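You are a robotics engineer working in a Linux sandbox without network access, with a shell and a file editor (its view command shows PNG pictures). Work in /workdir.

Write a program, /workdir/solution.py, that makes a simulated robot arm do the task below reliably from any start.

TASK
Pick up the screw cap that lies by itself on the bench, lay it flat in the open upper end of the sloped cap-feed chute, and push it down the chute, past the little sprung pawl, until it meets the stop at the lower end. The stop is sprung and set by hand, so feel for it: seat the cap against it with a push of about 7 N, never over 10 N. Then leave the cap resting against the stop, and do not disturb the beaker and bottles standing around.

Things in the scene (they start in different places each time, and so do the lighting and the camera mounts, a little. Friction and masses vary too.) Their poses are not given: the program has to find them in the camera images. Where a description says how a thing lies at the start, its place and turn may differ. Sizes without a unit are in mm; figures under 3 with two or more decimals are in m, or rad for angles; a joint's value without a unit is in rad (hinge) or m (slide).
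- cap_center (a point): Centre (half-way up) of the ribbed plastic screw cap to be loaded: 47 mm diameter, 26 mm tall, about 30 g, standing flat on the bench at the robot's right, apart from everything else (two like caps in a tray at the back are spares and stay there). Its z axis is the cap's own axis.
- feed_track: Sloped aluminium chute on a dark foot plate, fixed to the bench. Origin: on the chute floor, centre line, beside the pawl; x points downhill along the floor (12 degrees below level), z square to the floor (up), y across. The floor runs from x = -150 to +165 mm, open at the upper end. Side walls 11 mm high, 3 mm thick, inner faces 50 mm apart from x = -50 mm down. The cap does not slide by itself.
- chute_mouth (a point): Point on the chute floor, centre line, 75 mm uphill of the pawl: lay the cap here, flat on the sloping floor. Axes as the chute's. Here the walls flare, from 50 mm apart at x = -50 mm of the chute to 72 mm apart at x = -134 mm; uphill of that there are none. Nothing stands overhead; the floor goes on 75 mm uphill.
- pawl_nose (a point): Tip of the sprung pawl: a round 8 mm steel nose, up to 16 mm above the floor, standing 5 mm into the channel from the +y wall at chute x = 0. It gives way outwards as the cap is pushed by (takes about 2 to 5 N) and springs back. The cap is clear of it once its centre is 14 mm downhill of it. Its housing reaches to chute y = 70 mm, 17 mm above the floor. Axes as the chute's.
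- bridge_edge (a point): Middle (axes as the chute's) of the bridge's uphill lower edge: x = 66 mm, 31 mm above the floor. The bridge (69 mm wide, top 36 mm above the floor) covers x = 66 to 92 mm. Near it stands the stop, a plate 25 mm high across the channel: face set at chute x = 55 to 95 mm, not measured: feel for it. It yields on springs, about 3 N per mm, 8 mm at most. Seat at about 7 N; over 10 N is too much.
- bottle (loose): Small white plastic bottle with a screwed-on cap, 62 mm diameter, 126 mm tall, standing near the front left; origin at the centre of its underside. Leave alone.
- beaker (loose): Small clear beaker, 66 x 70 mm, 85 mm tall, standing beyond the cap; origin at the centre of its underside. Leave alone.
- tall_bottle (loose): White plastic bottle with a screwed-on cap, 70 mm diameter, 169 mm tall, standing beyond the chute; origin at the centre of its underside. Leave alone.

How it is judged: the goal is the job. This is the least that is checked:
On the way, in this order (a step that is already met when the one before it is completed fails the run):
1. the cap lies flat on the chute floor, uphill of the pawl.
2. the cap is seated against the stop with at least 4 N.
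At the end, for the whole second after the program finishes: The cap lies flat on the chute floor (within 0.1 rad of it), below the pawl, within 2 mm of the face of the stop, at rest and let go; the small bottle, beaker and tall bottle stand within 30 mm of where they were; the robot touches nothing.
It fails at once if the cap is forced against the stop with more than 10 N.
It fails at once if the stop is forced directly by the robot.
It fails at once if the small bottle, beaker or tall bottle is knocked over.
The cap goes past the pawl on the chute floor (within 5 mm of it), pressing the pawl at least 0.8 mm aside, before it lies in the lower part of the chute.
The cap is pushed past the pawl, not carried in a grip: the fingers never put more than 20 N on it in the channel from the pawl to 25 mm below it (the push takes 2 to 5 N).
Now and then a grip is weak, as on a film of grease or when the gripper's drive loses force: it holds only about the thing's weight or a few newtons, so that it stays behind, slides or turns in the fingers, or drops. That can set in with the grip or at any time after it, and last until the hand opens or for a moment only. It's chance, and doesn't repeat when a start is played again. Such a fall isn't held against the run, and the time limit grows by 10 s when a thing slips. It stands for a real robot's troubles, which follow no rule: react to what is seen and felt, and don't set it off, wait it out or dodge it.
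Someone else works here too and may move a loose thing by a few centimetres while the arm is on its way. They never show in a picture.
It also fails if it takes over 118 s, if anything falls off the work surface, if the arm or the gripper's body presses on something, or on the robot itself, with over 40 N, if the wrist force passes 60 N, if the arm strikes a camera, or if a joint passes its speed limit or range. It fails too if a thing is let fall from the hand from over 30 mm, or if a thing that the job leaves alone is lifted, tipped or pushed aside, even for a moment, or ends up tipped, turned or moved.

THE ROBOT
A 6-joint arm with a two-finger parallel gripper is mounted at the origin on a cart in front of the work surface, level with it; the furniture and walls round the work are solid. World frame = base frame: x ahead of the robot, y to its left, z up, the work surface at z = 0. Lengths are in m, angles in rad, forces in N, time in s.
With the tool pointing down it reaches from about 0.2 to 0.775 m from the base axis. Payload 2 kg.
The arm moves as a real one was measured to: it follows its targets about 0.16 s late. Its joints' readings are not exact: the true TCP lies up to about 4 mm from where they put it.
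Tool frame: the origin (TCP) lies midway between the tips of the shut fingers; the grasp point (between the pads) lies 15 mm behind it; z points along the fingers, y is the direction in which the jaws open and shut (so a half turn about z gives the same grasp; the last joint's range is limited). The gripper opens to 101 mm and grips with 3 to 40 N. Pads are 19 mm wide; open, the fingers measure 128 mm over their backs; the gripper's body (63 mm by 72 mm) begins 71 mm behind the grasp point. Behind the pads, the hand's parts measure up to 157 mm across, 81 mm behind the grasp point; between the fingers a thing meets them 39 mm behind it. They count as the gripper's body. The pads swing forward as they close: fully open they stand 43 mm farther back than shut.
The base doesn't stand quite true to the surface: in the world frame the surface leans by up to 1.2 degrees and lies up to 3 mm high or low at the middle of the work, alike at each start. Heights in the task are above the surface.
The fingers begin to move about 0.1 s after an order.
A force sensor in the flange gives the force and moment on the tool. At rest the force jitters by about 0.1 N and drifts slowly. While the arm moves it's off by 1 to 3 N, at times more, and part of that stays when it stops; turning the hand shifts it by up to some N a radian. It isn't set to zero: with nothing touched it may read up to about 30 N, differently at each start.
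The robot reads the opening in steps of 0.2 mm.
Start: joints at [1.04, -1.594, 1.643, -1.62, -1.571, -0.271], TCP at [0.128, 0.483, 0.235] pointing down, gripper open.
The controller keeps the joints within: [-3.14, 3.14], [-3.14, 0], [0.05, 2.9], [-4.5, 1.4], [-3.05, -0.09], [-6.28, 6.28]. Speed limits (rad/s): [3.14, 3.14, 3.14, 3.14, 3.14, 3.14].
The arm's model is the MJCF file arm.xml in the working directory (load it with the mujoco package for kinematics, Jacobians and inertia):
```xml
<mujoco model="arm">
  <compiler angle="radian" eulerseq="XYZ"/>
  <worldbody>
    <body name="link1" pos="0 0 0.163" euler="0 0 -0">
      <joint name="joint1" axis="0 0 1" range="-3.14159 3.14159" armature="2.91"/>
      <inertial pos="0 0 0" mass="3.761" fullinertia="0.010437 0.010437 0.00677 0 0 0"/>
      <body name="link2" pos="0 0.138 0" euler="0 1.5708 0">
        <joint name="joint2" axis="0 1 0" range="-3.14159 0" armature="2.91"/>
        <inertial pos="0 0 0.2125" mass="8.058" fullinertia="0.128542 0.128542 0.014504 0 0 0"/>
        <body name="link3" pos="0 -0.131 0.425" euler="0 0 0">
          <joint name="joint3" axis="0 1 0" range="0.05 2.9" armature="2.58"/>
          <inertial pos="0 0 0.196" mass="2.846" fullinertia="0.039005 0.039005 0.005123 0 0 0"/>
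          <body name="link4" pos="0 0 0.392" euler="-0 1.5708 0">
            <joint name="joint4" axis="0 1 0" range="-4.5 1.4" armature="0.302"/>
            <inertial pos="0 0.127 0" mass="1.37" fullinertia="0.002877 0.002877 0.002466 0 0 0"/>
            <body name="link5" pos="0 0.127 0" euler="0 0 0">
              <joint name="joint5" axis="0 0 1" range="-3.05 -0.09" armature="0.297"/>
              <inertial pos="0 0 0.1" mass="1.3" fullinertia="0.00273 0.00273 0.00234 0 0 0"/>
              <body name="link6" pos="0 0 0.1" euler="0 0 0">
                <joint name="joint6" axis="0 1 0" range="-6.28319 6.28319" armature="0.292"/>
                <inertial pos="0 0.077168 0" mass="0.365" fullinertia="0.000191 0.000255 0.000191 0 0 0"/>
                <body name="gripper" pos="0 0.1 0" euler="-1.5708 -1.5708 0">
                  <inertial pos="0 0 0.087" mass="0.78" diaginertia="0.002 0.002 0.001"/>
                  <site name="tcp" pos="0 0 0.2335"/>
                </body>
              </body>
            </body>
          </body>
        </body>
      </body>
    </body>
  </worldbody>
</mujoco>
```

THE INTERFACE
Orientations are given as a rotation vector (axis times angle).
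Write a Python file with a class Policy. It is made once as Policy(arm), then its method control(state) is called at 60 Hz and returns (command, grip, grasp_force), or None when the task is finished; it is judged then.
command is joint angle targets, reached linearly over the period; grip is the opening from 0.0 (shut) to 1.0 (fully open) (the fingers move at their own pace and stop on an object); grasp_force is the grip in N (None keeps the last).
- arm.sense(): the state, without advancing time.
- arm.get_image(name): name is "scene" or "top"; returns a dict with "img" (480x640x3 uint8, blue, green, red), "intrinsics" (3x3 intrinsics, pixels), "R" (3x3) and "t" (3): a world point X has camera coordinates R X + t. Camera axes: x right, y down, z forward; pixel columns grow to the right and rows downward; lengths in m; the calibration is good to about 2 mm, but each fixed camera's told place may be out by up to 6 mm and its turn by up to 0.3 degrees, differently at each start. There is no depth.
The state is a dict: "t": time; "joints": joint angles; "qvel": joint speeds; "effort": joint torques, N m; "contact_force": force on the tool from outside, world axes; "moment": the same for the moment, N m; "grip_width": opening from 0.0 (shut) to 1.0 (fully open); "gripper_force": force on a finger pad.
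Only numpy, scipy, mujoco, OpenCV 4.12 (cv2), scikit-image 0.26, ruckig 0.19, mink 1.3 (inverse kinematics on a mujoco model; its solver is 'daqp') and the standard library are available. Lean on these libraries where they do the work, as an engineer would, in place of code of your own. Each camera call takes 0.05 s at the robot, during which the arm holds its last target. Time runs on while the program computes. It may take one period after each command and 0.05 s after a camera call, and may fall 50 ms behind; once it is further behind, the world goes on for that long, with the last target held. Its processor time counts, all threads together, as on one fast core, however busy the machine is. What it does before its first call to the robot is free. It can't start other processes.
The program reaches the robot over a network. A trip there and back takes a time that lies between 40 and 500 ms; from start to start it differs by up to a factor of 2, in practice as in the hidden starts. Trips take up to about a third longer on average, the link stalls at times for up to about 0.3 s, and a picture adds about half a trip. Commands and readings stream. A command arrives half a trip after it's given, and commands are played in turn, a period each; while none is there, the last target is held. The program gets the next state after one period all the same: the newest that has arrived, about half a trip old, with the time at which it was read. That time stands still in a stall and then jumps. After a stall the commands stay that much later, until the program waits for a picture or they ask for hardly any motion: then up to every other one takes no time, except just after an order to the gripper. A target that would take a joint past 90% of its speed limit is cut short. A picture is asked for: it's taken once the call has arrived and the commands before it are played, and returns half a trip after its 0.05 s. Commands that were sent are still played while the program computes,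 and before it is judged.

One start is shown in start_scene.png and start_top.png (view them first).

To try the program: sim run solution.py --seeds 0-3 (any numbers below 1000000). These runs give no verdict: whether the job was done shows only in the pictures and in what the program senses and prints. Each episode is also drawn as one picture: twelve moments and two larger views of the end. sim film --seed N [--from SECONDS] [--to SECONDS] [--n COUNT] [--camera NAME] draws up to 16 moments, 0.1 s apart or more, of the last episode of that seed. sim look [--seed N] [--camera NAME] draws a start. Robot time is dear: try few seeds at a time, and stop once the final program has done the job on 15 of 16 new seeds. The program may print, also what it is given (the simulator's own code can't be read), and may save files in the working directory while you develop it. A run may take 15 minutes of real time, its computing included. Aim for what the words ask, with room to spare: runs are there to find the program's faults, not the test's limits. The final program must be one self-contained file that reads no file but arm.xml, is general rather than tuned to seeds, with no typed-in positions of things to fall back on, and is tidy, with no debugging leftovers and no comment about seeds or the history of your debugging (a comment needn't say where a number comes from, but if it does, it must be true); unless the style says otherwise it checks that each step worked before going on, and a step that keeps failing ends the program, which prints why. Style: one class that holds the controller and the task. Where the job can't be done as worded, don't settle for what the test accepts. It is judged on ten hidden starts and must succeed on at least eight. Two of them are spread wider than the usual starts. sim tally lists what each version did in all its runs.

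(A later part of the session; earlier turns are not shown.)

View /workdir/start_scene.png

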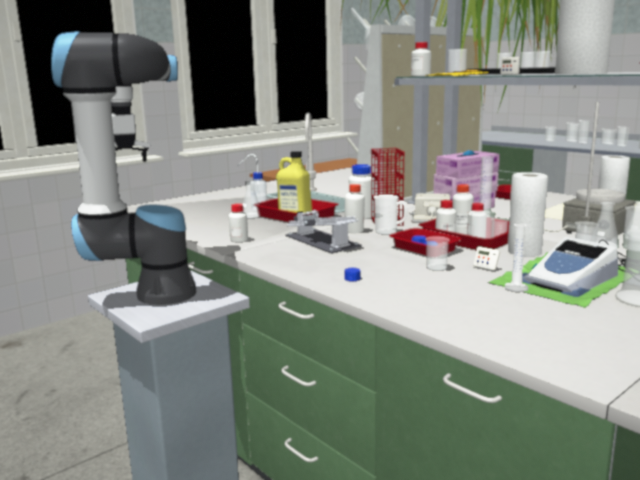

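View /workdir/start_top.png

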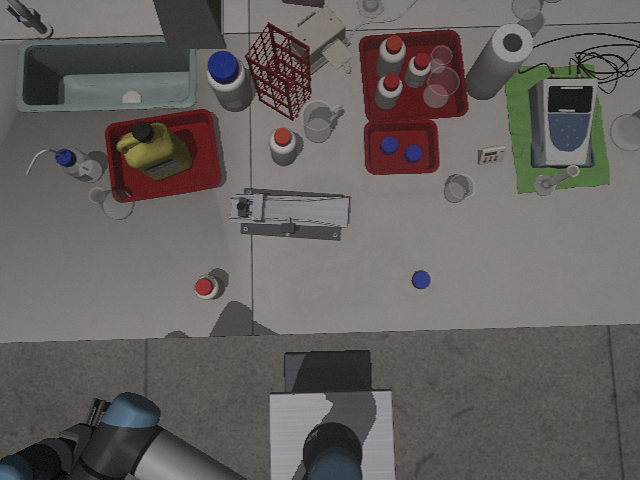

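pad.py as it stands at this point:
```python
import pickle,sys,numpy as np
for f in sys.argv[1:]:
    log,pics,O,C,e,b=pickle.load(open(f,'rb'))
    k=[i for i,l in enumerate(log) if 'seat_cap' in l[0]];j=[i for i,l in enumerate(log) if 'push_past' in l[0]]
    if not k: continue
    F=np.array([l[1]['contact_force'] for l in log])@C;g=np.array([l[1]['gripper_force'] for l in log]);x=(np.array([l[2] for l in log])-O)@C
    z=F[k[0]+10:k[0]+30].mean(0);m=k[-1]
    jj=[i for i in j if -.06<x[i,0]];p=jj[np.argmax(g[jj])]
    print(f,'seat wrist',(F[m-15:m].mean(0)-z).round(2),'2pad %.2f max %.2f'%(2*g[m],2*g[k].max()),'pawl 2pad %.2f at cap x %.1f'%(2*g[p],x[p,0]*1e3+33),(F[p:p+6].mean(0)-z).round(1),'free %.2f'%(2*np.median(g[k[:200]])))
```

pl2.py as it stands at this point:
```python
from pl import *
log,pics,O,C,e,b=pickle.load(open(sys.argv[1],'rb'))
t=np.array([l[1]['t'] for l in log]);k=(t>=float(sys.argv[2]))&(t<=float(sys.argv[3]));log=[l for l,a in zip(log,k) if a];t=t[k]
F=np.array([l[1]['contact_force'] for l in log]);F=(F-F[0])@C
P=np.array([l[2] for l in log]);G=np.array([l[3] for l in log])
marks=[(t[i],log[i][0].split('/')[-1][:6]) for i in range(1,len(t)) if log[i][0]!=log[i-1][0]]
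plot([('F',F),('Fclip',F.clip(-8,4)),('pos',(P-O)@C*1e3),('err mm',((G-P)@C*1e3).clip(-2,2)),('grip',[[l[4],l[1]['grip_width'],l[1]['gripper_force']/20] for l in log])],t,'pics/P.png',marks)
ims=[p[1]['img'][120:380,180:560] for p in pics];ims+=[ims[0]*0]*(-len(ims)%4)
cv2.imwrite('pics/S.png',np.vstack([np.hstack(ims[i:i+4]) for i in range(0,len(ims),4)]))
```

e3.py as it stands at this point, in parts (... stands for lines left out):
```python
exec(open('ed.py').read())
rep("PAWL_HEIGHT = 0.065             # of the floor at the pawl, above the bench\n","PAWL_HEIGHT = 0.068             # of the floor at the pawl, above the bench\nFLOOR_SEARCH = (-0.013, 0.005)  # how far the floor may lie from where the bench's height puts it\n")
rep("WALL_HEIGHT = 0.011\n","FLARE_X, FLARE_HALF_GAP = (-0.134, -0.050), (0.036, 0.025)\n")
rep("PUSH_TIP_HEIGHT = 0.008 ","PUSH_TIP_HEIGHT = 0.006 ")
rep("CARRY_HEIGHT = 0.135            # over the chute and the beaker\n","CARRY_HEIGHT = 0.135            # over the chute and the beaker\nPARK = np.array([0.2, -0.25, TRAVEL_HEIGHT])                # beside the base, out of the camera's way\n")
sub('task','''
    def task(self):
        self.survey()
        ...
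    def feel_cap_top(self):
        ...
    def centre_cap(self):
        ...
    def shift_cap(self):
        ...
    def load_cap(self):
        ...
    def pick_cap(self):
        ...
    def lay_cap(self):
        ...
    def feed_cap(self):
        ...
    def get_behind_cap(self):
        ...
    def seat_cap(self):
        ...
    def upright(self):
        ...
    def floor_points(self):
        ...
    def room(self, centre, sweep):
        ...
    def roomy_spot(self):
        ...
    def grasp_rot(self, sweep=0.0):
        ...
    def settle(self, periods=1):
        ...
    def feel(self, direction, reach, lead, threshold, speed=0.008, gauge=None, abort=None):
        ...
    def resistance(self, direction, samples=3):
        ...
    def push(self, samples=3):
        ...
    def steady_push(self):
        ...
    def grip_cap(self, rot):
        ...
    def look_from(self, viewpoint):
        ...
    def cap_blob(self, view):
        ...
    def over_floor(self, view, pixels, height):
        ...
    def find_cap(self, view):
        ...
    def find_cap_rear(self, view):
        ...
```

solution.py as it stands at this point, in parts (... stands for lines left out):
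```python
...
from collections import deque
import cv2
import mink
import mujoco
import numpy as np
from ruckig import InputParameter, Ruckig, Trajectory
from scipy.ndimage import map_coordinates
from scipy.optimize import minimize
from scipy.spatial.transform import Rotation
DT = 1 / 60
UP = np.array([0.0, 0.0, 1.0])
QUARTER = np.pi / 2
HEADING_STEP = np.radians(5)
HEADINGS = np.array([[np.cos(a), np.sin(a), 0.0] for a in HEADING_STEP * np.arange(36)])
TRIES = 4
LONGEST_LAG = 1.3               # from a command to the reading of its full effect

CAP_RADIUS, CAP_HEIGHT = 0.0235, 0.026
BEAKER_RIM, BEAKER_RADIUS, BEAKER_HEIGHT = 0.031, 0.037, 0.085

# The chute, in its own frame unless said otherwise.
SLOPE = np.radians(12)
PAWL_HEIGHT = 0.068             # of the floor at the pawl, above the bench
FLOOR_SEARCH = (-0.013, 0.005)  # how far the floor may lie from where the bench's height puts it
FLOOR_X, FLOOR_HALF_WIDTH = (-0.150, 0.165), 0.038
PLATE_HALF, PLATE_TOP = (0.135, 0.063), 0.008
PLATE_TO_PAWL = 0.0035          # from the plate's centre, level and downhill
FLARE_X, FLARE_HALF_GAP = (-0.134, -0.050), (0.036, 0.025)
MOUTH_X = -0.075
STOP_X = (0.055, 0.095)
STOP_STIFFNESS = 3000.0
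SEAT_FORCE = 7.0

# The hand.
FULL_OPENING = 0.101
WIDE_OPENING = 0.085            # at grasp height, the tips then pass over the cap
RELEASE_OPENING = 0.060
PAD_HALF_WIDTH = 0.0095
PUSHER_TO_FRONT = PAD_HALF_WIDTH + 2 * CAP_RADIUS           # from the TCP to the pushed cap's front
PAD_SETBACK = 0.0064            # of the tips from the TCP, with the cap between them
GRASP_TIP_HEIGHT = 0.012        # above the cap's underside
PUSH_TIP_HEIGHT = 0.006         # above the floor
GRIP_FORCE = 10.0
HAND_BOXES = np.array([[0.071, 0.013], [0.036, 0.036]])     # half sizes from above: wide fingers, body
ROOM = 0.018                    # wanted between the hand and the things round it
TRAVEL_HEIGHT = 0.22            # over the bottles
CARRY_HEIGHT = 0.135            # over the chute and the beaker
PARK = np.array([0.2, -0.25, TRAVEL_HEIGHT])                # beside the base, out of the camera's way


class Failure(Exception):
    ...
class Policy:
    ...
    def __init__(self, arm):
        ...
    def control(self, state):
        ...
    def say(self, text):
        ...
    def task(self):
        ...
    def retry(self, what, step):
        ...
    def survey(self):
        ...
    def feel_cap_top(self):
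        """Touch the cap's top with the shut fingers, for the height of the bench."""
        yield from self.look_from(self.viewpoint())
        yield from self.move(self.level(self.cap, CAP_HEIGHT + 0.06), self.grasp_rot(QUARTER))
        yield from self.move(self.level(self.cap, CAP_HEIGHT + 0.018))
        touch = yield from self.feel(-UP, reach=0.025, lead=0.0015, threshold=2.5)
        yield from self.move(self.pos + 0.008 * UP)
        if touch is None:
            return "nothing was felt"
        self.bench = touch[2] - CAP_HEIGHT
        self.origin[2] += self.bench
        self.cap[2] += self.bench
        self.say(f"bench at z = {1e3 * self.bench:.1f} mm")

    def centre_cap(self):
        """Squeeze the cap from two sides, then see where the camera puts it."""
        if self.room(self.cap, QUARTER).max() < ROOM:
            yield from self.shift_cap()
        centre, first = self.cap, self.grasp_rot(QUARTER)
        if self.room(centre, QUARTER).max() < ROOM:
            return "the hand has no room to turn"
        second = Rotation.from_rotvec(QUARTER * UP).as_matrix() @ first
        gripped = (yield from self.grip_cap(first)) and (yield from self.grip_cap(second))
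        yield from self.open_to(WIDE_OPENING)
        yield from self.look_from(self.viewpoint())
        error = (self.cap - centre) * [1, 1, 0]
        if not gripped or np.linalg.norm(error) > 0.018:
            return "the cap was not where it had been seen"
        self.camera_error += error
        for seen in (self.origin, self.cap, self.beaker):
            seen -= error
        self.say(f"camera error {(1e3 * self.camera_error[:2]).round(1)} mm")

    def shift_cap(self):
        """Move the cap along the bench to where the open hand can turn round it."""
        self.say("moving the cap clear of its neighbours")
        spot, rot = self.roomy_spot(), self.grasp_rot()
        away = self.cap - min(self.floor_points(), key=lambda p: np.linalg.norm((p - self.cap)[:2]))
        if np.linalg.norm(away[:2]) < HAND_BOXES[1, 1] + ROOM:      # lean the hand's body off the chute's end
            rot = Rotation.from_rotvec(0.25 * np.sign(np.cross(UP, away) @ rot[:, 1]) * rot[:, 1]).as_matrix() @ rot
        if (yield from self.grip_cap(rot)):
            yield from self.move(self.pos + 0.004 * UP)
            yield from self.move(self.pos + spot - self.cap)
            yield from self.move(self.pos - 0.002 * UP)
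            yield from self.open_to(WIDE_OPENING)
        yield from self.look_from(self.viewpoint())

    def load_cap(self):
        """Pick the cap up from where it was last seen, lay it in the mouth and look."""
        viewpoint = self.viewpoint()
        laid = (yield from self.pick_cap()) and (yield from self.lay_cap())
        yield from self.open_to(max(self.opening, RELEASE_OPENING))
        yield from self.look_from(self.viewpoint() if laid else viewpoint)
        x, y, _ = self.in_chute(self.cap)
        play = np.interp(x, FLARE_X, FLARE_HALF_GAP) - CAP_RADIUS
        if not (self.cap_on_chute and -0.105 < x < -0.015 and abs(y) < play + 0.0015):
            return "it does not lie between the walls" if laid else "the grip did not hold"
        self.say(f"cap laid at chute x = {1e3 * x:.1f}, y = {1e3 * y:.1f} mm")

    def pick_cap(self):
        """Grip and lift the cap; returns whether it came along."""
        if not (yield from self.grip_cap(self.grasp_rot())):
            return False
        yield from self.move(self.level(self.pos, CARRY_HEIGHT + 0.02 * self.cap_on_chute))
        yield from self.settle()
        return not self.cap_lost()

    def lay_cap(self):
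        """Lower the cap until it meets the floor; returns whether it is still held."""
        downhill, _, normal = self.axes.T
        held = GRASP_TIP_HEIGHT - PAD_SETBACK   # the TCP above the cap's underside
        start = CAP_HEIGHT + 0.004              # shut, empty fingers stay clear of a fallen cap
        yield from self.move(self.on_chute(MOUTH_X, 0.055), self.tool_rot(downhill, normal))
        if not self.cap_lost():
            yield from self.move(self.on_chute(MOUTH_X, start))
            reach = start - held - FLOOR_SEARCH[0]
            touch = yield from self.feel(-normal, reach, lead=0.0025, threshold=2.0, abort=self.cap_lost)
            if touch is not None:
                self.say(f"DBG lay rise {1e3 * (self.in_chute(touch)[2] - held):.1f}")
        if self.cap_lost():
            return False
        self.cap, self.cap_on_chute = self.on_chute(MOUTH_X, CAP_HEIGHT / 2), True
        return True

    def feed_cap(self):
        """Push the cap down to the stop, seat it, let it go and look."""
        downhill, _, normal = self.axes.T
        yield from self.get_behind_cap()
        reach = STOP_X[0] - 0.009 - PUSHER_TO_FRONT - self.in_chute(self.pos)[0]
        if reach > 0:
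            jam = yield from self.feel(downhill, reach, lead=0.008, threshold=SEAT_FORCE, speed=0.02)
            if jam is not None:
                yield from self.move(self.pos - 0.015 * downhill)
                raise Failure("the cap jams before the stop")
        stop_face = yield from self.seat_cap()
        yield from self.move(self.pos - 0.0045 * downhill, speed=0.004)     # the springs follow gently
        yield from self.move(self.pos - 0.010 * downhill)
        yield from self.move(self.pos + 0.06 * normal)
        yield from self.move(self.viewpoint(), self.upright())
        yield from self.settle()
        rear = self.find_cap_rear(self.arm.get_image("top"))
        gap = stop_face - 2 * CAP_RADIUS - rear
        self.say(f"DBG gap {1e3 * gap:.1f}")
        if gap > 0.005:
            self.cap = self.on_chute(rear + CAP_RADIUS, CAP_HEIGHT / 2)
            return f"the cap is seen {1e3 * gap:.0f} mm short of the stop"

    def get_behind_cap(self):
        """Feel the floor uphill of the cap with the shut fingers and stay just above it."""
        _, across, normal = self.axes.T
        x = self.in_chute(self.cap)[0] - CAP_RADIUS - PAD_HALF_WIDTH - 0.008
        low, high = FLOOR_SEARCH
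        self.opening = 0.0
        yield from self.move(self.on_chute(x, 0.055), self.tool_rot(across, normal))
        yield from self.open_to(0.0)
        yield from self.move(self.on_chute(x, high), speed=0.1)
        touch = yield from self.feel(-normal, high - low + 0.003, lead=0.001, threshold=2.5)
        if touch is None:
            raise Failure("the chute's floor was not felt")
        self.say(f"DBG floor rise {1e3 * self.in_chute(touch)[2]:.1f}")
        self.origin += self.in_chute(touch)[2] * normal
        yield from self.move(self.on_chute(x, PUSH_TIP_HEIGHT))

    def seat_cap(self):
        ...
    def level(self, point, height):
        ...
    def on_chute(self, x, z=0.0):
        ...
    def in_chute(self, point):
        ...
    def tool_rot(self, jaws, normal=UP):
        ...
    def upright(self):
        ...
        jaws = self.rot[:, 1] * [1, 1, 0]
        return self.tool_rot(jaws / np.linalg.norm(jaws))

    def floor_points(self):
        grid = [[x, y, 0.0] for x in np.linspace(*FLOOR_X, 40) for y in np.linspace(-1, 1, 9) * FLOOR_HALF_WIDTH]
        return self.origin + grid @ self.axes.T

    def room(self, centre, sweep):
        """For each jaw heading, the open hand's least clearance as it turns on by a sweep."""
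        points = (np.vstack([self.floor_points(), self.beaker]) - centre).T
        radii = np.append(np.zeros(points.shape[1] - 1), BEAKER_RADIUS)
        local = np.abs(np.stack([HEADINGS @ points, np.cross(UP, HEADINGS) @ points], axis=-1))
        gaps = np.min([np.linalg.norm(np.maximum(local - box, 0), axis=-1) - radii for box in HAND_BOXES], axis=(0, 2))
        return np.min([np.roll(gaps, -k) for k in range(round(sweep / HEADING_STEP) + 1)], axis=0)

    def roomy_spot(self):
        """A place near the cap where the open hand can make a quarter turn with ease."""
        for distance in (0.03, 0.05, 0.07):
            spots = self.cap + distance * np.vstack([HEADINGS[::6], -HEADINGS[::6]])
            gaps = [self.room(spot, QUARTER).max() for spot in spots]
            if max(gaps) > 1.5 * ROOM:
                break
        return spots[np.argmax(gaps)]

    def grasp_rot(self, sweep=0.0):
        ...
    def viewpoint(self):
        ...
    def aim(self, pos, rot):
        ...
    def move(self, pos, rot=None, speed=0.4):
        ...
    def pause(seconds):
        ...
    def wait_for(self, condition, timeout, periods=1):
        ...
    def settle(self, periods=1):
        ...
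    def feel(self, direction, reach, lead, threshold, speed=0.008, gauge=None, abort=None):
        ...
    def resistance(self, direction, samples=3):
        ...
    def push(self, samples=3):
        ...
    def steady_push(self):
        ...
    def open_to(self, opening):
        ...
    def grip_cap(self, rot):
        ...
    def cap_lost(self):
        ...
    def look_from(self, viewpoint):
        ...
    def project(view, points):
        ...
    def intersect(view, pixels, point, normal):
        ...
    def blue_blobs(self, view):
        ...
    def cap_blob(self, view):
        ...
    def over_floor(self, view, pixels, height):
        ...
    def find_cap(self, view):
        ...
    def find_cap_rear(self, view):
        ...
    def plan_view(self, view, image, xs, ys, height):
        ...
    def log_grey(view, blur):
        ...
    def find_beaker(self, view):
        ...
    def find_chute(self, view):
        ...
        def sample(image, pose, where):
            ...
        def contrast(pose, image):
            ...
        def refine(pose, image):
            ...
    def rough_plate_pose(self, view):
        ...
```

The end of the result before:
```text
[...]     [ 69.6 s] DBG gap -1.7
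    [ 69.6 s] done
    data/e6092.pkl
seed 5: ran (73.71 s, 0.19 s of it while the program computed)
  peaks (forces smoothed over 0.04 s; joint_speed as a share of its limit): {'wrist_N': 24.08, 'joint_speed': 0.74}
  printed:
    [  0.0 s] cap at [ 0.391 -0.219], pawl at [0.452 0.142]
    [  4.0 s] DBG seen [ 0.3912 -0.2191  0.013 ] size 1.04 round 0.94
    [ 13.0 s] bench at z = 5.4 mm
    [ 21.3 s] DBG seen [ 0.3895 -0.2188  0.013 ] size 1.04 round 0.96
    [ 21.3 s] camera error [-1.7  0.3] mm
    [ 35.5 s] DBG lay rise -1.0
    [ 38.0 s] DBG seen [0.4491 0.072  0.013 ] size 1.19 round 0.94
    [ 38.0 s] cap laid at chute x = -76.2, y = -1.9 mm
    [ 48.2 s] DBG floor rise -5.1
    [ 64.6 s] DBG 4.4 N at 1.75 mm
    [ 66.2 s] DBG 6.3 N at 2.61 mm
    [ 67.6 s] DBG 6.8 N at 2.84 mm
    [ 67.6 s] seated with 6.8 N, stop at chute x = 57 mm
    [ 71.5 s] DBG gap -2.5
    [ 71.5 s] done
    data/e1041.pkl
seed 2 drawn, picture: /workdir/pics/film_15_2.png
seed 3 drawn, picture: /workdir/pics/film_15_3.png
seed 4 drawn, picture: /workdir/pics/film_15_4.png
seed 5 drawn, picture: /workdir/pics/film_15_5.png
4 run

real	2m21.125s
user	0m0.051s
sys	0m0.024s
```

```bash
cd /workdir; python pad.py data/e0204.pkl data/e2396.pkl data/e6092.pkl data/e1041.pkl; python pl2.py data/e1041.pkl 24 50
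```

View /workdir/pics/P.png

View /workdir/pics/S.png

```text
Traceback (most recent call last):
  File "/workdir/pad.py", line 8, in <module>
    jj=[i for i in j if -.06<x[i,0]];p=jj[np.argmax(g[jj])]
                                          ~~~~~~~~~^^^^^^^
ValueError: attempt to get argmax of an empty sequence
```

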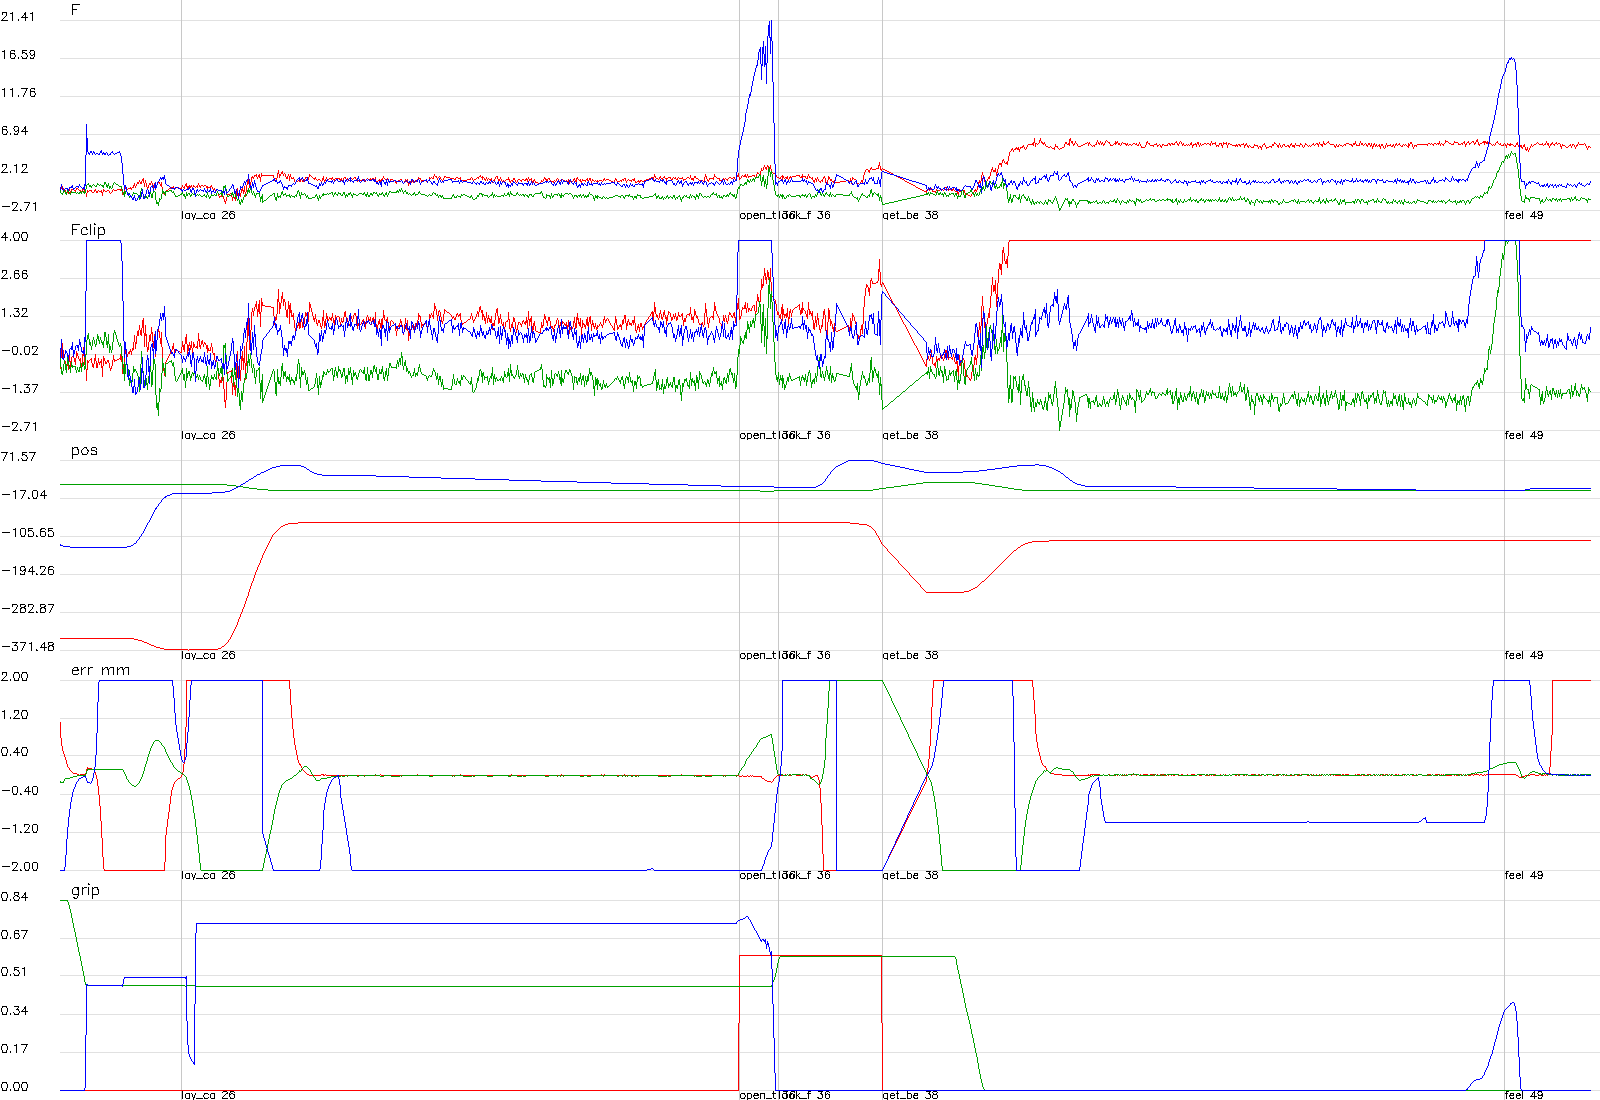

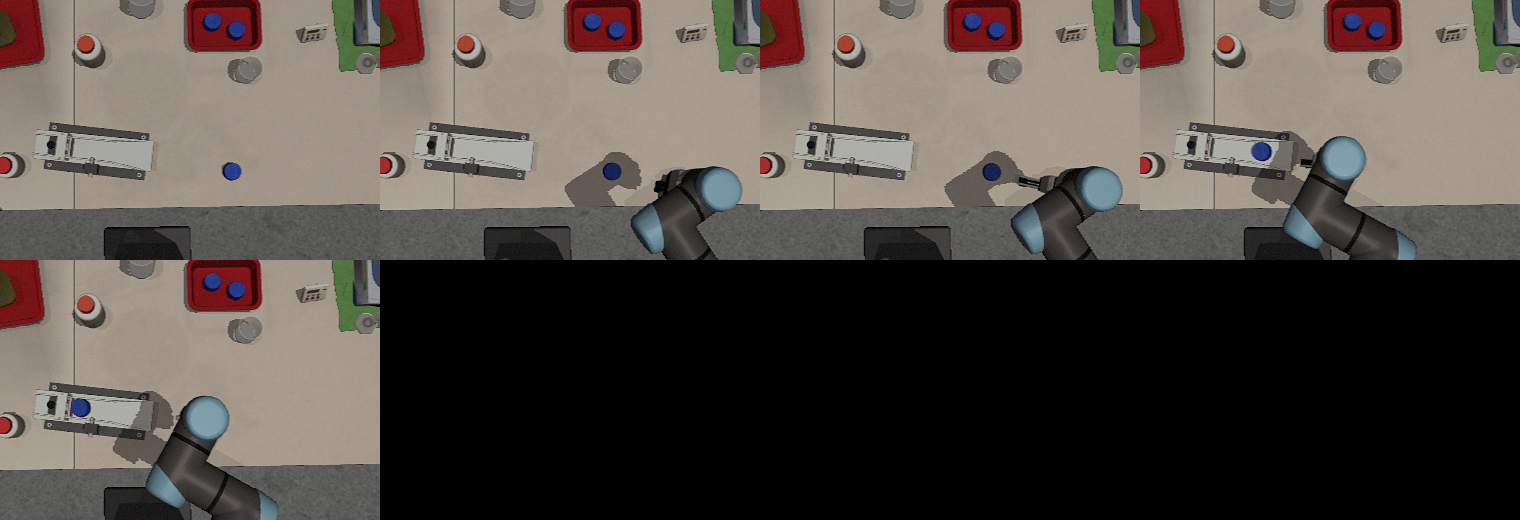

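```bash
cd /workdir; cat > e4.py <<'E'
exec(open('ed.py').read())
rep("PAWL_HEIGHT = 0.068 ","PAWL_HEIGHT = 0.065 ")
rep("(-0.013, 0.005)","(-0.014, 0.007)")
rep("if gap > 0.005:","if gap > 0.003:")
sub('lay_cap','''
    def lay_cap(self):
        """Lower the cap until it meets the floor; returns whether it is still held."""
        downhill, _, normal = self.axes.T
        low, high = FLOOR_SEARCH
        yield from self.move(self.on_chute(MOUTH_X, 0.058), self.tool_rot(downhill, normal))
        if not self.cap_lost():
            yield from self.move(self.on_chute(MOUTH_X, high + CAP_HEIGHT))     # empty fingers clear a fallen cap
        # The cap gives in the grip, but the finger tips do not: slow down where they could meet the floor.
        for tip_height, lead in ((high, 0.0025), (low + GRASP_TIP_HEIGHT, 0.0012)):
            if self.cap_lost():
                return False
            reach = self.in_chute(self.pos)[2] + PAD_SETBACK - tip_height
            if (yield from self.feel(-normal, reach, lead, threshold=2.0, abort=self.cap_lost)) is not None:
                break
        self.cap, self.cap_on_chute = self.on_chute(MOUTH_X, CAP_HEIGHT / 2), True
        return True
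''')
open('solution.py','w').write(s)
E
python e4.py
cat > drop.txt <<'E'

_B2=Policy
class Policy(_B2):
    n=0;done=False
    def control(s,st):
        r=super().control(st)
        if r is None: return r
        tag=s.log[-1][0]
        if not hasattr(s,'when'): s.when={2706:.3,676:.55,204:.75,2396:.97}.get(int(abs(st['contact_force'][0])*1e3)%10000,.5)
        if 'lay_cap' in tag and not s.done:
            if not hasattr(s,'p0'): s.p0=s.pos.copy()
            if np.linalg.norm((s.pos-s.p0)[:2])>s.when*np.linalg.norm((s.on_chute(MOUTH_X,.058)-s.p0)[:2]):
                s.n+=1
                if s.n==1:s.say(f'DROP {s.pos}')
                if s.n>20:s.done=True
                return r[0],.52,r[2]
        return r
E
cat solution.py wrap.txt drop.txt > dev.py; sim run dev.py --seeds 0-3
```

```text
seed 0: stopped at 32.87 s: the force at the wrist passed 60 N (32.87 s, 0.11 s of it while the program computed)
  peaks (forces smoothed over 0.04 s; joint_speed as a share of its limit): {'wrist_N': 91.25, 'joint_speed': 0.57}
  printed:
    [  0.0 s] cap at [ 0.486 -0.174], pawl at [0.607 0.069]
    [  4.1 s] DBG seen [ 0.4863 -0.174   0.013 ] size 1.07 round 0.95
    [ 12.5 s] bench at z = 6.5 mm
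    [ 20.9 s] DBG seen [ 0.4889 -0.1747  0.013 ] size 1.06 round 0.96
    [ 20.9 s] camera error [ 2.6 -0.7] mm
    [ 26.3 s] DROP [ 0.51648236 -0.11829463  0.14223142]
    [ 30.1 s] DBG seen [ 0.5333 -0.0955  0.013 ] size 1.06 round 0.95
    [ 30.1 s] laying the cap in the chute: the grip did not hold
seed 1: ran (85.83 s, 0.24 s of it while the program computed)
  peaks (forces smoothed over 0.04 s; joint_speed as a share of its limit): {'wrist_N': 17.93, 'joint_speed': 0.62}
  printed:
    [  0.0 s] cap at [ 0.468 -0.315], pawl at [0.575 0.181]
    [  4.3 s] DBG seen [ 0.4682 -0.3153  0.013 ] size 1.10 round 0.92
    [ 11.4 s] bench at z = 8.8 mm
    [ 19.7 s] DBG seen [ 0.4636 -0.3084  0.013 ] size 1.08 round 0.91
    [ 19.7 s] camera error [-4.6  6.8] mm
    [ 25.2 s] DROP [ 0.53863093 -0.07712629  0.14512359]
    [ 29.4 s] DBG seen [ 0.5464 -0.0403  0.013 ] size 1.02 round 0.95
    [ 29.4 s] laying the cap in the chute: the grip did not hold
    [ 46.7 s] DBG seen [0.6072 0.116  0.013 ] size 1.22 round 0.96
    [ 46.7 s] cap laid at chute x = -76.6, y = -0.7 mm
    [ 56.3 s] DBG floor rise -2.5
    [ 75.1 s] DBG 3.6 N at 1.45 mm
    [ 76.7 s] DBG 5.6 N at 2.57 mm
    [ 78.2 s] DBG 6.4 N at 3.03 mm
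    [ 79.6 s] DBG 6.8 N at 3.21 mm
    [ 79.6 s] seated with 6.8 N, stop at chute x = 67 mm
    [ 83.5 s] DBG gap -0.7
    [ 83.5 s] done
    data/e0676.pkl
seed 2: ran (76.93 s, 0.2 s of it while the program computed)
  peaks (forces smoothed over 0.04 s; joint_speed as a share of its limit): {'wrist_N': 17.02, 'joint_speed': 0.57}; upsets: ['cap was moved 19 mm at 4.1 s']
  printed:
    [  0.0 s] cap at [ 0.491 -0.293], pawl at [ 0.446 -0.034]
    [  4.1 s] DBG seen [ 0.5074 -0.3024  0.013 ] size 1.14 round 0.90
    [ 10.3 s] bench at z = 9.3 mm
    [ 18.2 s] DBG seen [ 0.5121 -0.3036  0.013 ] size 1.14 round 0.88
    [ 18.2 s] camera error [ 4.6 -1.2] mm
    [ 23.4 s] DROP [ 0.4452437  -0.14253043  0.1460851 ]
    [ 26.6 s] DBG seen [ 0.4478 -0.0458  0.013 ] size 1.16 round 0.97
    [ 26.6 s] laying the cap in the chute: the grip did not hold
    [ 40.9 s] DBG seen [ 0.4325 -0.1109  0.013 ] size 1.15 round 0.98
    [ 40.9 s] cap laid at chute x = -74.2, y = -1.0 mm
    [ 50.0 s] DBG floor rise -4.3
    [ 68.1 s] DBG 4.3 N at 1.78 mm
    [ 69.7 s] DBG 6.0 N at 2.67 mm
    [ 71.1 s] DBG 6.7 N at 2.99 mm
    [ 71.1 s] seated with 6.7 N, stop at chute x = 76 mm
    [ 75.0 s] DBG gap -3.6
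    [ 75.0 s] done
    data/e0204.pkl
seed 3: ran (76.37 s, 0.23 s of it while the program computed)
  peaks (forces smoothed over 0.04 s; joint_speed as a share of its limit): {'wrist_N': 23.14, 'joint_speed': 0.57}; upsets: ['cap was moved 25 mm at 2.9 s']
  printed:
    [  0.0 s] cap at [ 0.457 -0.248], pawl at [ 0.575 -0.006]
    [  4.1 s] DBG seen [ 0.4438 -0.2266  0.013 ] size 1.06 round 0.95
    [ 11.9 s] bench at z = 6.6 mm
    [ 20.1 s] DBG seen [ 0.444  -0.2334  0.013 ] size 1.08 round 0.93
    [ 20.1 s] camera error [ 0.1 -6.8] mm
    [ 25.6 s] DROP [ 0.57439053 -0.06417759  0.14389314]
    [ 29.6 s] DBG seen [ 0.5854 -0.0173  0.013 ] size 1.19 round 0.96
    [ 29.6 s] laying the cap in the chute: the grip did not hold
    [ 44.8 s] DBG seen [ 0.591  -0.0823  0.013 ] size 1.21 round 0.97
    [ 44.8 s] cap laid at chute x = -74.3, y = -1.3 mm
    [ 51.9 s] DBG floor rise 1.3
    [ 65.9 s] DBG 4.1 N at 1.79 mm
    [ 67.5 s] DBG 5.8 N at 2.76 mm
    [ 68.8 s] DBG 6.5 N at 3.15 mm
    [ 70.2 s] DBG 6.8 N at 3.31 mm
    [ 70.2 s] seated with 6.8 N, stop at chute x = 55 mm
    [ 74.1 s] DBG gap -2.4
    [ 74.1 s] done
    data/e2396.pkl
seed 0 drawn, picture: /workdir/pics/film_19_0.png
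seed 1 drawn, picture: /workdir/pics/film_19_1.png
seed 2 drawn, picture: /workdir/pics/film_19_2.png
seed 3 drawn, picture: /workdir/pics/film_19_3.png
4 run
```

View /workdir/pics/film_19_0.png

```bash
cd /workdir; python pl2.py data/e0204.pkl 20 45; python - <<'E'
import numpy as np
a=np.radians(73.1);O=np.array([.607-.0026,.069+.0007]);c=np.array([.5333-.0026,-.0955+.0007])
print((c-O)@np.array([[np.cos(a),-np.sin(a)],[np.sin(a),np.cos(a)]]))
E
```

View /workdir/pics/S.png

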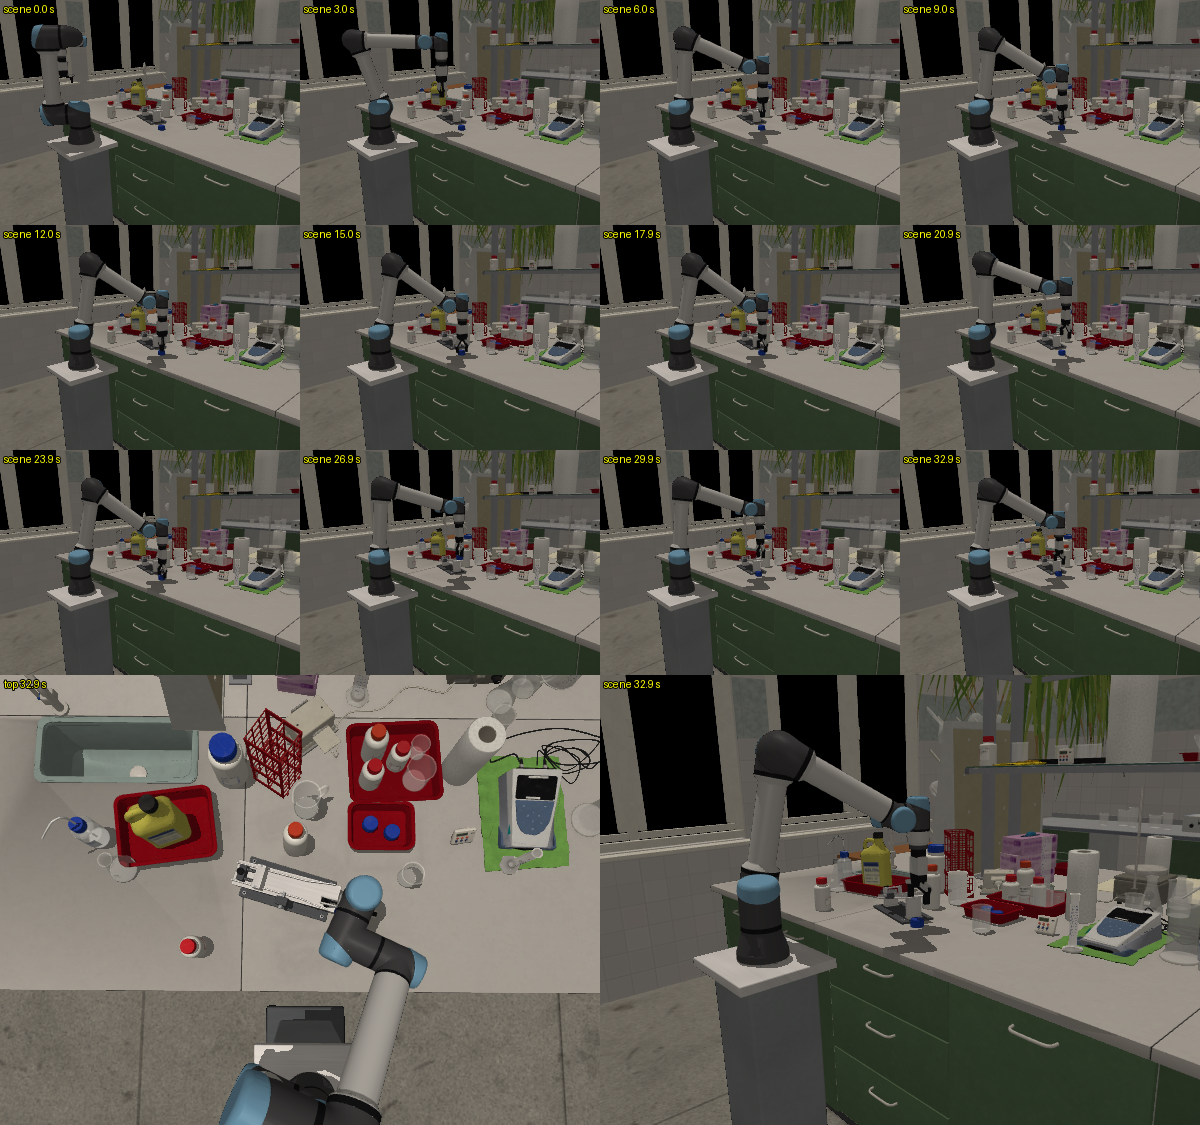

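```text
[-0.17882059  0.02269665]
```

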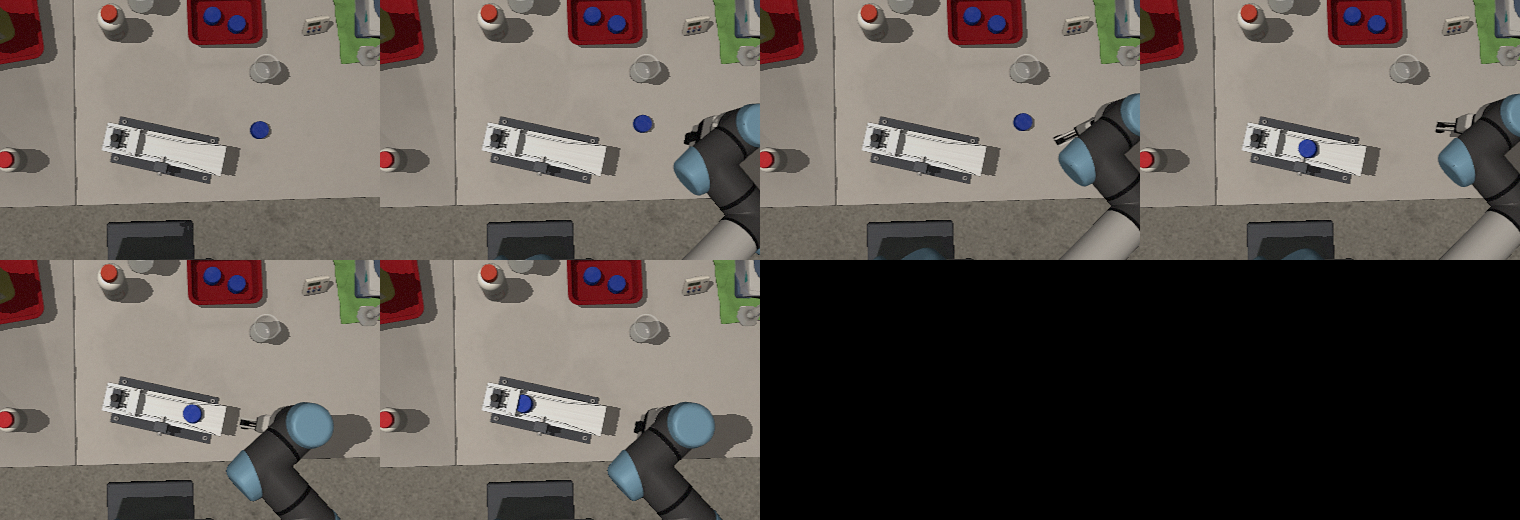

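```bash
cd /workdir; cat > e5.py <<'E'
exec(open('ed.py').read())
sub('shift_cap','''
    def shift_cap(self):
        """Move the cap along the bench to where the open hand can turn round it."""
        self.say("moving the cap clear of its neighbours")
        spot, rot = self.roomy_spot(), self.grasp_rot()
        away = min(((self.cap - p) * [1, 1, 0] for p in self.floor_points()), key=np.linalg.norm)
        if np.linalg.norm(away) < BODY_BOX[1] + ROOM:       # lean the hand's body off the chute
            rot = self.tool_rot(HEADINGS[self.room(self.cap, 0.0, [FINGER_BOX]).argmax()])
            lean = np.interp(np.linalg.norm(away), [0.015, 0.045], [0.45, 0.25])
            rot = Rotation.from_rotvec(np.copysign(lean, np.cross(UP, away) @ rot[:, 1]) * rot[:, 1]).as_matrix() @ rot
        if (yield from self.grip_cap(rot)):
            yield from self.move(self.pos + 0.004 * UP)
            yield from self.move(self.pos + spot - self.cap)
            yield from self.move(self.pos - 0.002 * UP)
            yield from self.open_to(WIDE_OPENING)
        yield from self.look_from(self.viewpoint())

    def make_room(self, sweep):
        """Shift the cap if the hand is cramped at it; returns whether there is room now."""
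        def cramped():
            return not self.cap_on_chute and self.room(self.cap, sweep).max() < ROOM

        if cramped():
            yield from self.shift_cap()
        return not cramped()
''')
rep('''        if self.room(self.cap, QUARTER).max() < ROOM:
            yield from self.shift_cap()
        centre, first = self.cap, self.grasp_rot(QUARTER)
        if self.room(centre, QUARTER).max() < ROOM:
            return "the hand has no room to turn"
''','''        if not (yield from self.make_room(QUARTER)):
            return "the hand has no room to turn"
        centre, first = self.cap, self.grasp_rot(QUARTER)
''')
rep('''        viewpoint = self.viewpoint()
        laid =''','''        if not (yield from self.make_room(0.0)):
            return "the hand has no room to grip"
        viewpoint = self.viewpoint()
        laid =''')
rep('''        if not (self.cap_on_chute and -0.105''','''        if self.cap_on_chute and x > 0.005:
            raise Failure("the cap fell past the pawl, too near the bridge to be gripped")
        if not (self.cap_on_chute and -0.105''')
rep("HAND_BOXES = np.array([[0.071, 0.013], [0.036, 0.036]])     # half sizes from above: wide fingers, body\n","FINGER_BOX, BODY_BOX = (0.071, 0.013), (0.036, 0.036)       # half sizes from above, fingers wide\n")
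rep("def room(self, centre, sweep):","def room(self, centre, sweep, boxes=(FINGER_BOX, BODY_BOX)):")
rep("for box in HAND_BOXES]","for box in boxes]")
rep("self.tool_rot(downhill, normal))","self.tool_rot(downhill, normal), speed=0.25)")
rep("lead=0.0015, threshold=2.5","lead=0.0015, threshold=TOUCH_FORCE")
rep("lead=0.001, threshold=2.5","lead=0.001, threshold=TOUCH_FORCE")
rep("lead, threshold=2.0,","lead, TOUCH_FORCE,")
rep("threshold=SEAT_FORCE","threshold=JAM_FORCE")
rep("SEAT_FORCE = 7.0\n","TOUCH_FORCE, SEAT_FORCE, JAM_FORCE = 3.5, 7.0, 9.0\n")
rep("(0.03, 0.05, 0.07)","(0.03, 0.05, 0.07, 0.09)")
open('solution.py','w').write(s)
E
python e5.py
cat >> drop.txt <<'E'
_B3=Policy
class Policy(_B3):
    first=True
    def find_cap(s,v):
        r=super().find_cap(v)
        if s.first and s.key in(676,2396):
            s.cap=s.cap+({676:[.027,0,0],2396:[-.012,-.027,0]}[s.key]);s.say('FAKE MOVE')
        s.first=False
        return r
    def control(s,st):
        if not hasattr(s,'key'):
            s.key=int(abs(st['contact_force'][0])*1e3)%10000
            s.when={2706:.38}.get(s.key,9)
        return super().control(st)
E
cat solution.py wrap.txt drop.txt > dev.py; sim run dev.py --seeds 0,1,3,166,138,113 | grep -v "N at"
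```

```text
seed 0: ran (36.01 s, 0.12 s of it while the program computed)
  peaks (forces smoothed over 0.04 s; joint_speed as a share of its limit): {'wrist_N': 21.24, 'joint_speed': 0.57}
  printed:
    [  0.0 s] cap at [ 0.486 -0.174], pawl at [0.607 0.069]
    [  4.1 s] DBG seen [ 0.4863 -0.1739  0.013 ] size 1.06 round 0.95
    [ 12.5 s] bench at z = 6.5 mm
    [ 21.0 s] DBG seen [ 0.489  -0.1744  0.013 ] size 1.06 round 0.96
    [ 21.0 s] camera error [ 2.7 -0.5] mm
    [ 26.4 s] DROP [ 0.52553244 -0.10157603  0.14240673]
    [ 33.9 s] giving up: the cap is hidden, or does not lie flat
    data/e2706.pkl
seed 1: ran (82.66 s, 0.24 s of it while the program computed)
  peaks (forces smoothed over 0.04 s; joint_speed as a share of its limit): {'wrist_N': 19.47, 'joint_speed': 0.57}
  printed:
    [  0.0 s] cap at [ 0.468 -0.315], pawl at [0.575 0.181]
    [  4.3 s] DBG seen [ 0.4683 -0.3154  0.013 ] size 1.10 round 0.92
    [  4.3 s] FAKE MOVE
    [ 11.4 s] bench at z = 9.1 mm
    [ 13.9 s] poor grip: 75.0 mm, 9.4 N
    [ 16.2 s] DBG seen [ 0.4693 -0.316   0.013 ] size 1.09 round 0.92
    [ 16.2 s] centring the cap: the cap was not where it had been seen
    [ 24.9 s] DBG seen [ 0.4649 -0.3092  0.013 ] size 1.09 round 0.92
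    [ 24.9 s] camera error [-4.5  6.8] mm
    [ 43.4 s] DBG seen [0.6075 0.1162 0.013 ] size 1.22 round 0.95
    [ 43.4 s] cap laid at chute x = -76.5, y = -1.1 mm
    [ 53.3 s] DBG floor rise -2.9
    [ 76.4 s] seated with 6.8 N, stop at chute x = 67 mm
    [ 80.4 s] DBG gap -0.9
    [ 80.4 s] done
    data/e0676.pkl
seed 3: ran (80.6 s, 0.24 s of it while the program computed)
  peaks (forces smoothed over 0.04 s; joint_speed as a share of its limit): {'wrist_N': 22.6, 'joint_speed': 0.57}; upsets: ['cap was moved 25 mm at 2.9 s']
  printed:
    [  0.0 s] cap at [ 0.457 -0.248], pawl at [ 0.575 -0.006]
    [  4.1 s] DBG seen [ 0.4438 -0.2267  0.013 ] size 1.07 round 0.94
    [  4.1 s] FAKE MOVE
    [ 17.0 s] feeling the cap's top: nothing was felt
    [ 18.6 s] DBG seen [ 0.4438 -0.2266  0.013 ] size 1.06 round 0.95
    [ 26.4 s] bench at z = 6.6 mm
    [ 34.6 s] DBG seen [ 0.444  -0.2336  0.013 ] size 1.08 round 0.94
    [ 34.6 s] camera error [ 0.2 -7. ] mm
    [ 50.5 s] DBG seen [ 0.5912 -0.0819  0.013 ] size 1.21 round 0.97
    [ 50.5 s] cap laid at chute x = -74.0, y = -1.6 mm
    [ 57.5 s] DBG floor rise 1.2
    [ 74.5 s] seated with 6.7 N, stop at chute x = 55 mm
    [ 78.4 s] DBG gap -2.8
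    [ 78.4 s] done
    data/e2396.pkl
seed 166: ran (79.48 s, 0.24 s of it while the program computed)
  peaks (forces smoothed over 0.04 s; joint_speed as a share of its limit): {'wrist_N': 18.5, 'joint_speed': 0.57}; upsets: ['cap was moved 27 mm at 3.1 s']
  printed:
    [  0.0 s] cap at [ 0.53  -0.277], pawl at [ 0.535 -0.074]
    [  4.3 s] DBG seen [ 0.5159 -0.2574  0.013 ] size 0.93 round 0.82
    [ 10.8 s] bench at z = 8.6 mm
    [ 10.8 s] moving the cap clear of its neighbours
    [ 16.9 s] DBG seen [ 0.4778 -0.3152  0.013 ] size 1.08 round 0.92
    [ 25.7 s] DBG seen [ 0.4751 -0.3162  0.013 ] size 1.10 round 0.91
    [ 25.7 s] camera error [-2.7 -1. ] mm
    [ 40.9 s] DBG seen [ 0.534  -0.1487  0.013 ] size 1.18 round 0.98
    [ 40.9 s] cap laid at chute x = -68.2, y = -1.6 mm
    [ 48.7 s] DBG floor rise -0.8
    [ 73.6 s] seated with 6.7 N, stop at chute x = 89 mm
    [ 77.4 s] DBG gap -2.5
    [ 77.4 s] done
    data/e0798.pkl
seed 138: ran (81.56 s, 0.22 s of it while the program computed)
  peaks (forces smoothed over 0.04 s; joint_speed as a share of its limit): {'wrist_N': 21.56, 'joint_speed': 0.7}
  printed:
    [  0.0 s] cap at [ 0.587 -0.198], pawl at [0.495 0.004]
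    [  4.1 s] DBG seen [ 0.5868 -0.198   0.013 ] size 1.06 round 0.92
    [ 10.7 s] bench at z = 8.9 mm
    [ 10.7 s] moving the cap clear of its neighbours
    [ 16.9 s] DBG seen [ 0.5067 -0.245   0.013 ] size 1.04 round 0.93
    [ 25.7 s] DBG seen [ 0.5085 -0.2524  0.013 ] size 1.06 round 0.95
    [ 25.7 s] camera error [ 1.8 -7.4] mm
    [ 41.1 s] DBG seen [ 0.52   -0.0638  0.013 ] size 1.14 round 0.97
    [ 41.1 s] cap laid at chute x = -67.8, y = -0.8 mm
    [ 49.5 s] DBG floor rise -2.6
    [ 75.6 s] seated with 6.7 N, stop at chute x = 87 mm
    [ 79.5 s] DBG gap -3.3
    [ 79.5 s] done
    data/e0076.pkl
seed 113: ran (79.96 s, 0.24 s of it while the program computed)
  peaks (forces smoothed over 0.04 s; joint_speed as a share of its limit): {'wrist_N': 16.01, 'joint_speed': 0.58}
  printed:
    [  0.0 s] cap at [ 0.561 -0.303], pawl at [ 0.583 -0.058]
    [  4.3 s] DBG seen [ 0.5609 -0.3033  0.013 ] size 1.11 round 0.91
    [ 10.1 s] bench at z = 10.3 mm
    [ 10.1 s] moving the cap clear of its neighbours
    [ 16.1 s] DBG seen [ 0.5132 -0.2998  0.013 ] size 1.10 round 0.90
    [ 24.4 s] DBG seen [ 0.5185 -0.2987  0.013 ] size 1.10 round 0.90
    [ 24.4 s] camera error [5.3 1.1] mm
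    [ 44.9 s] DBG seen [ 0.6005 -0.1389  0.013 ] size 1.17 round 0.96
    [ 44.9 s] cap laid at chute x = -74.2, y = -1.2 mm
    [ 52.8 s] DBG floor rise -1.3
    [ 74.0 s] seated with 6.9 N, stop at chute x = 70 mm
    [ 77.8 s] DBG gap -2.5
    [ 77.8 s] done
    data/e2803.pkl
seed 0 drawn, picture: /workdir/pics/film_25_0.png
seed 1 drawn, picture: /workdir/pics/film_25_1.png
seed 3 drawn, picture: /workdir/pics/film_25_3.png
seed 113 drawn, picture: /workdir/pics/film_25_113.png
seed 138 drawn, picture: /workdir/pics/film_25_138.png
seed 166 drawn, picture: /workdir/pics/film_25_166.png
6 run
```

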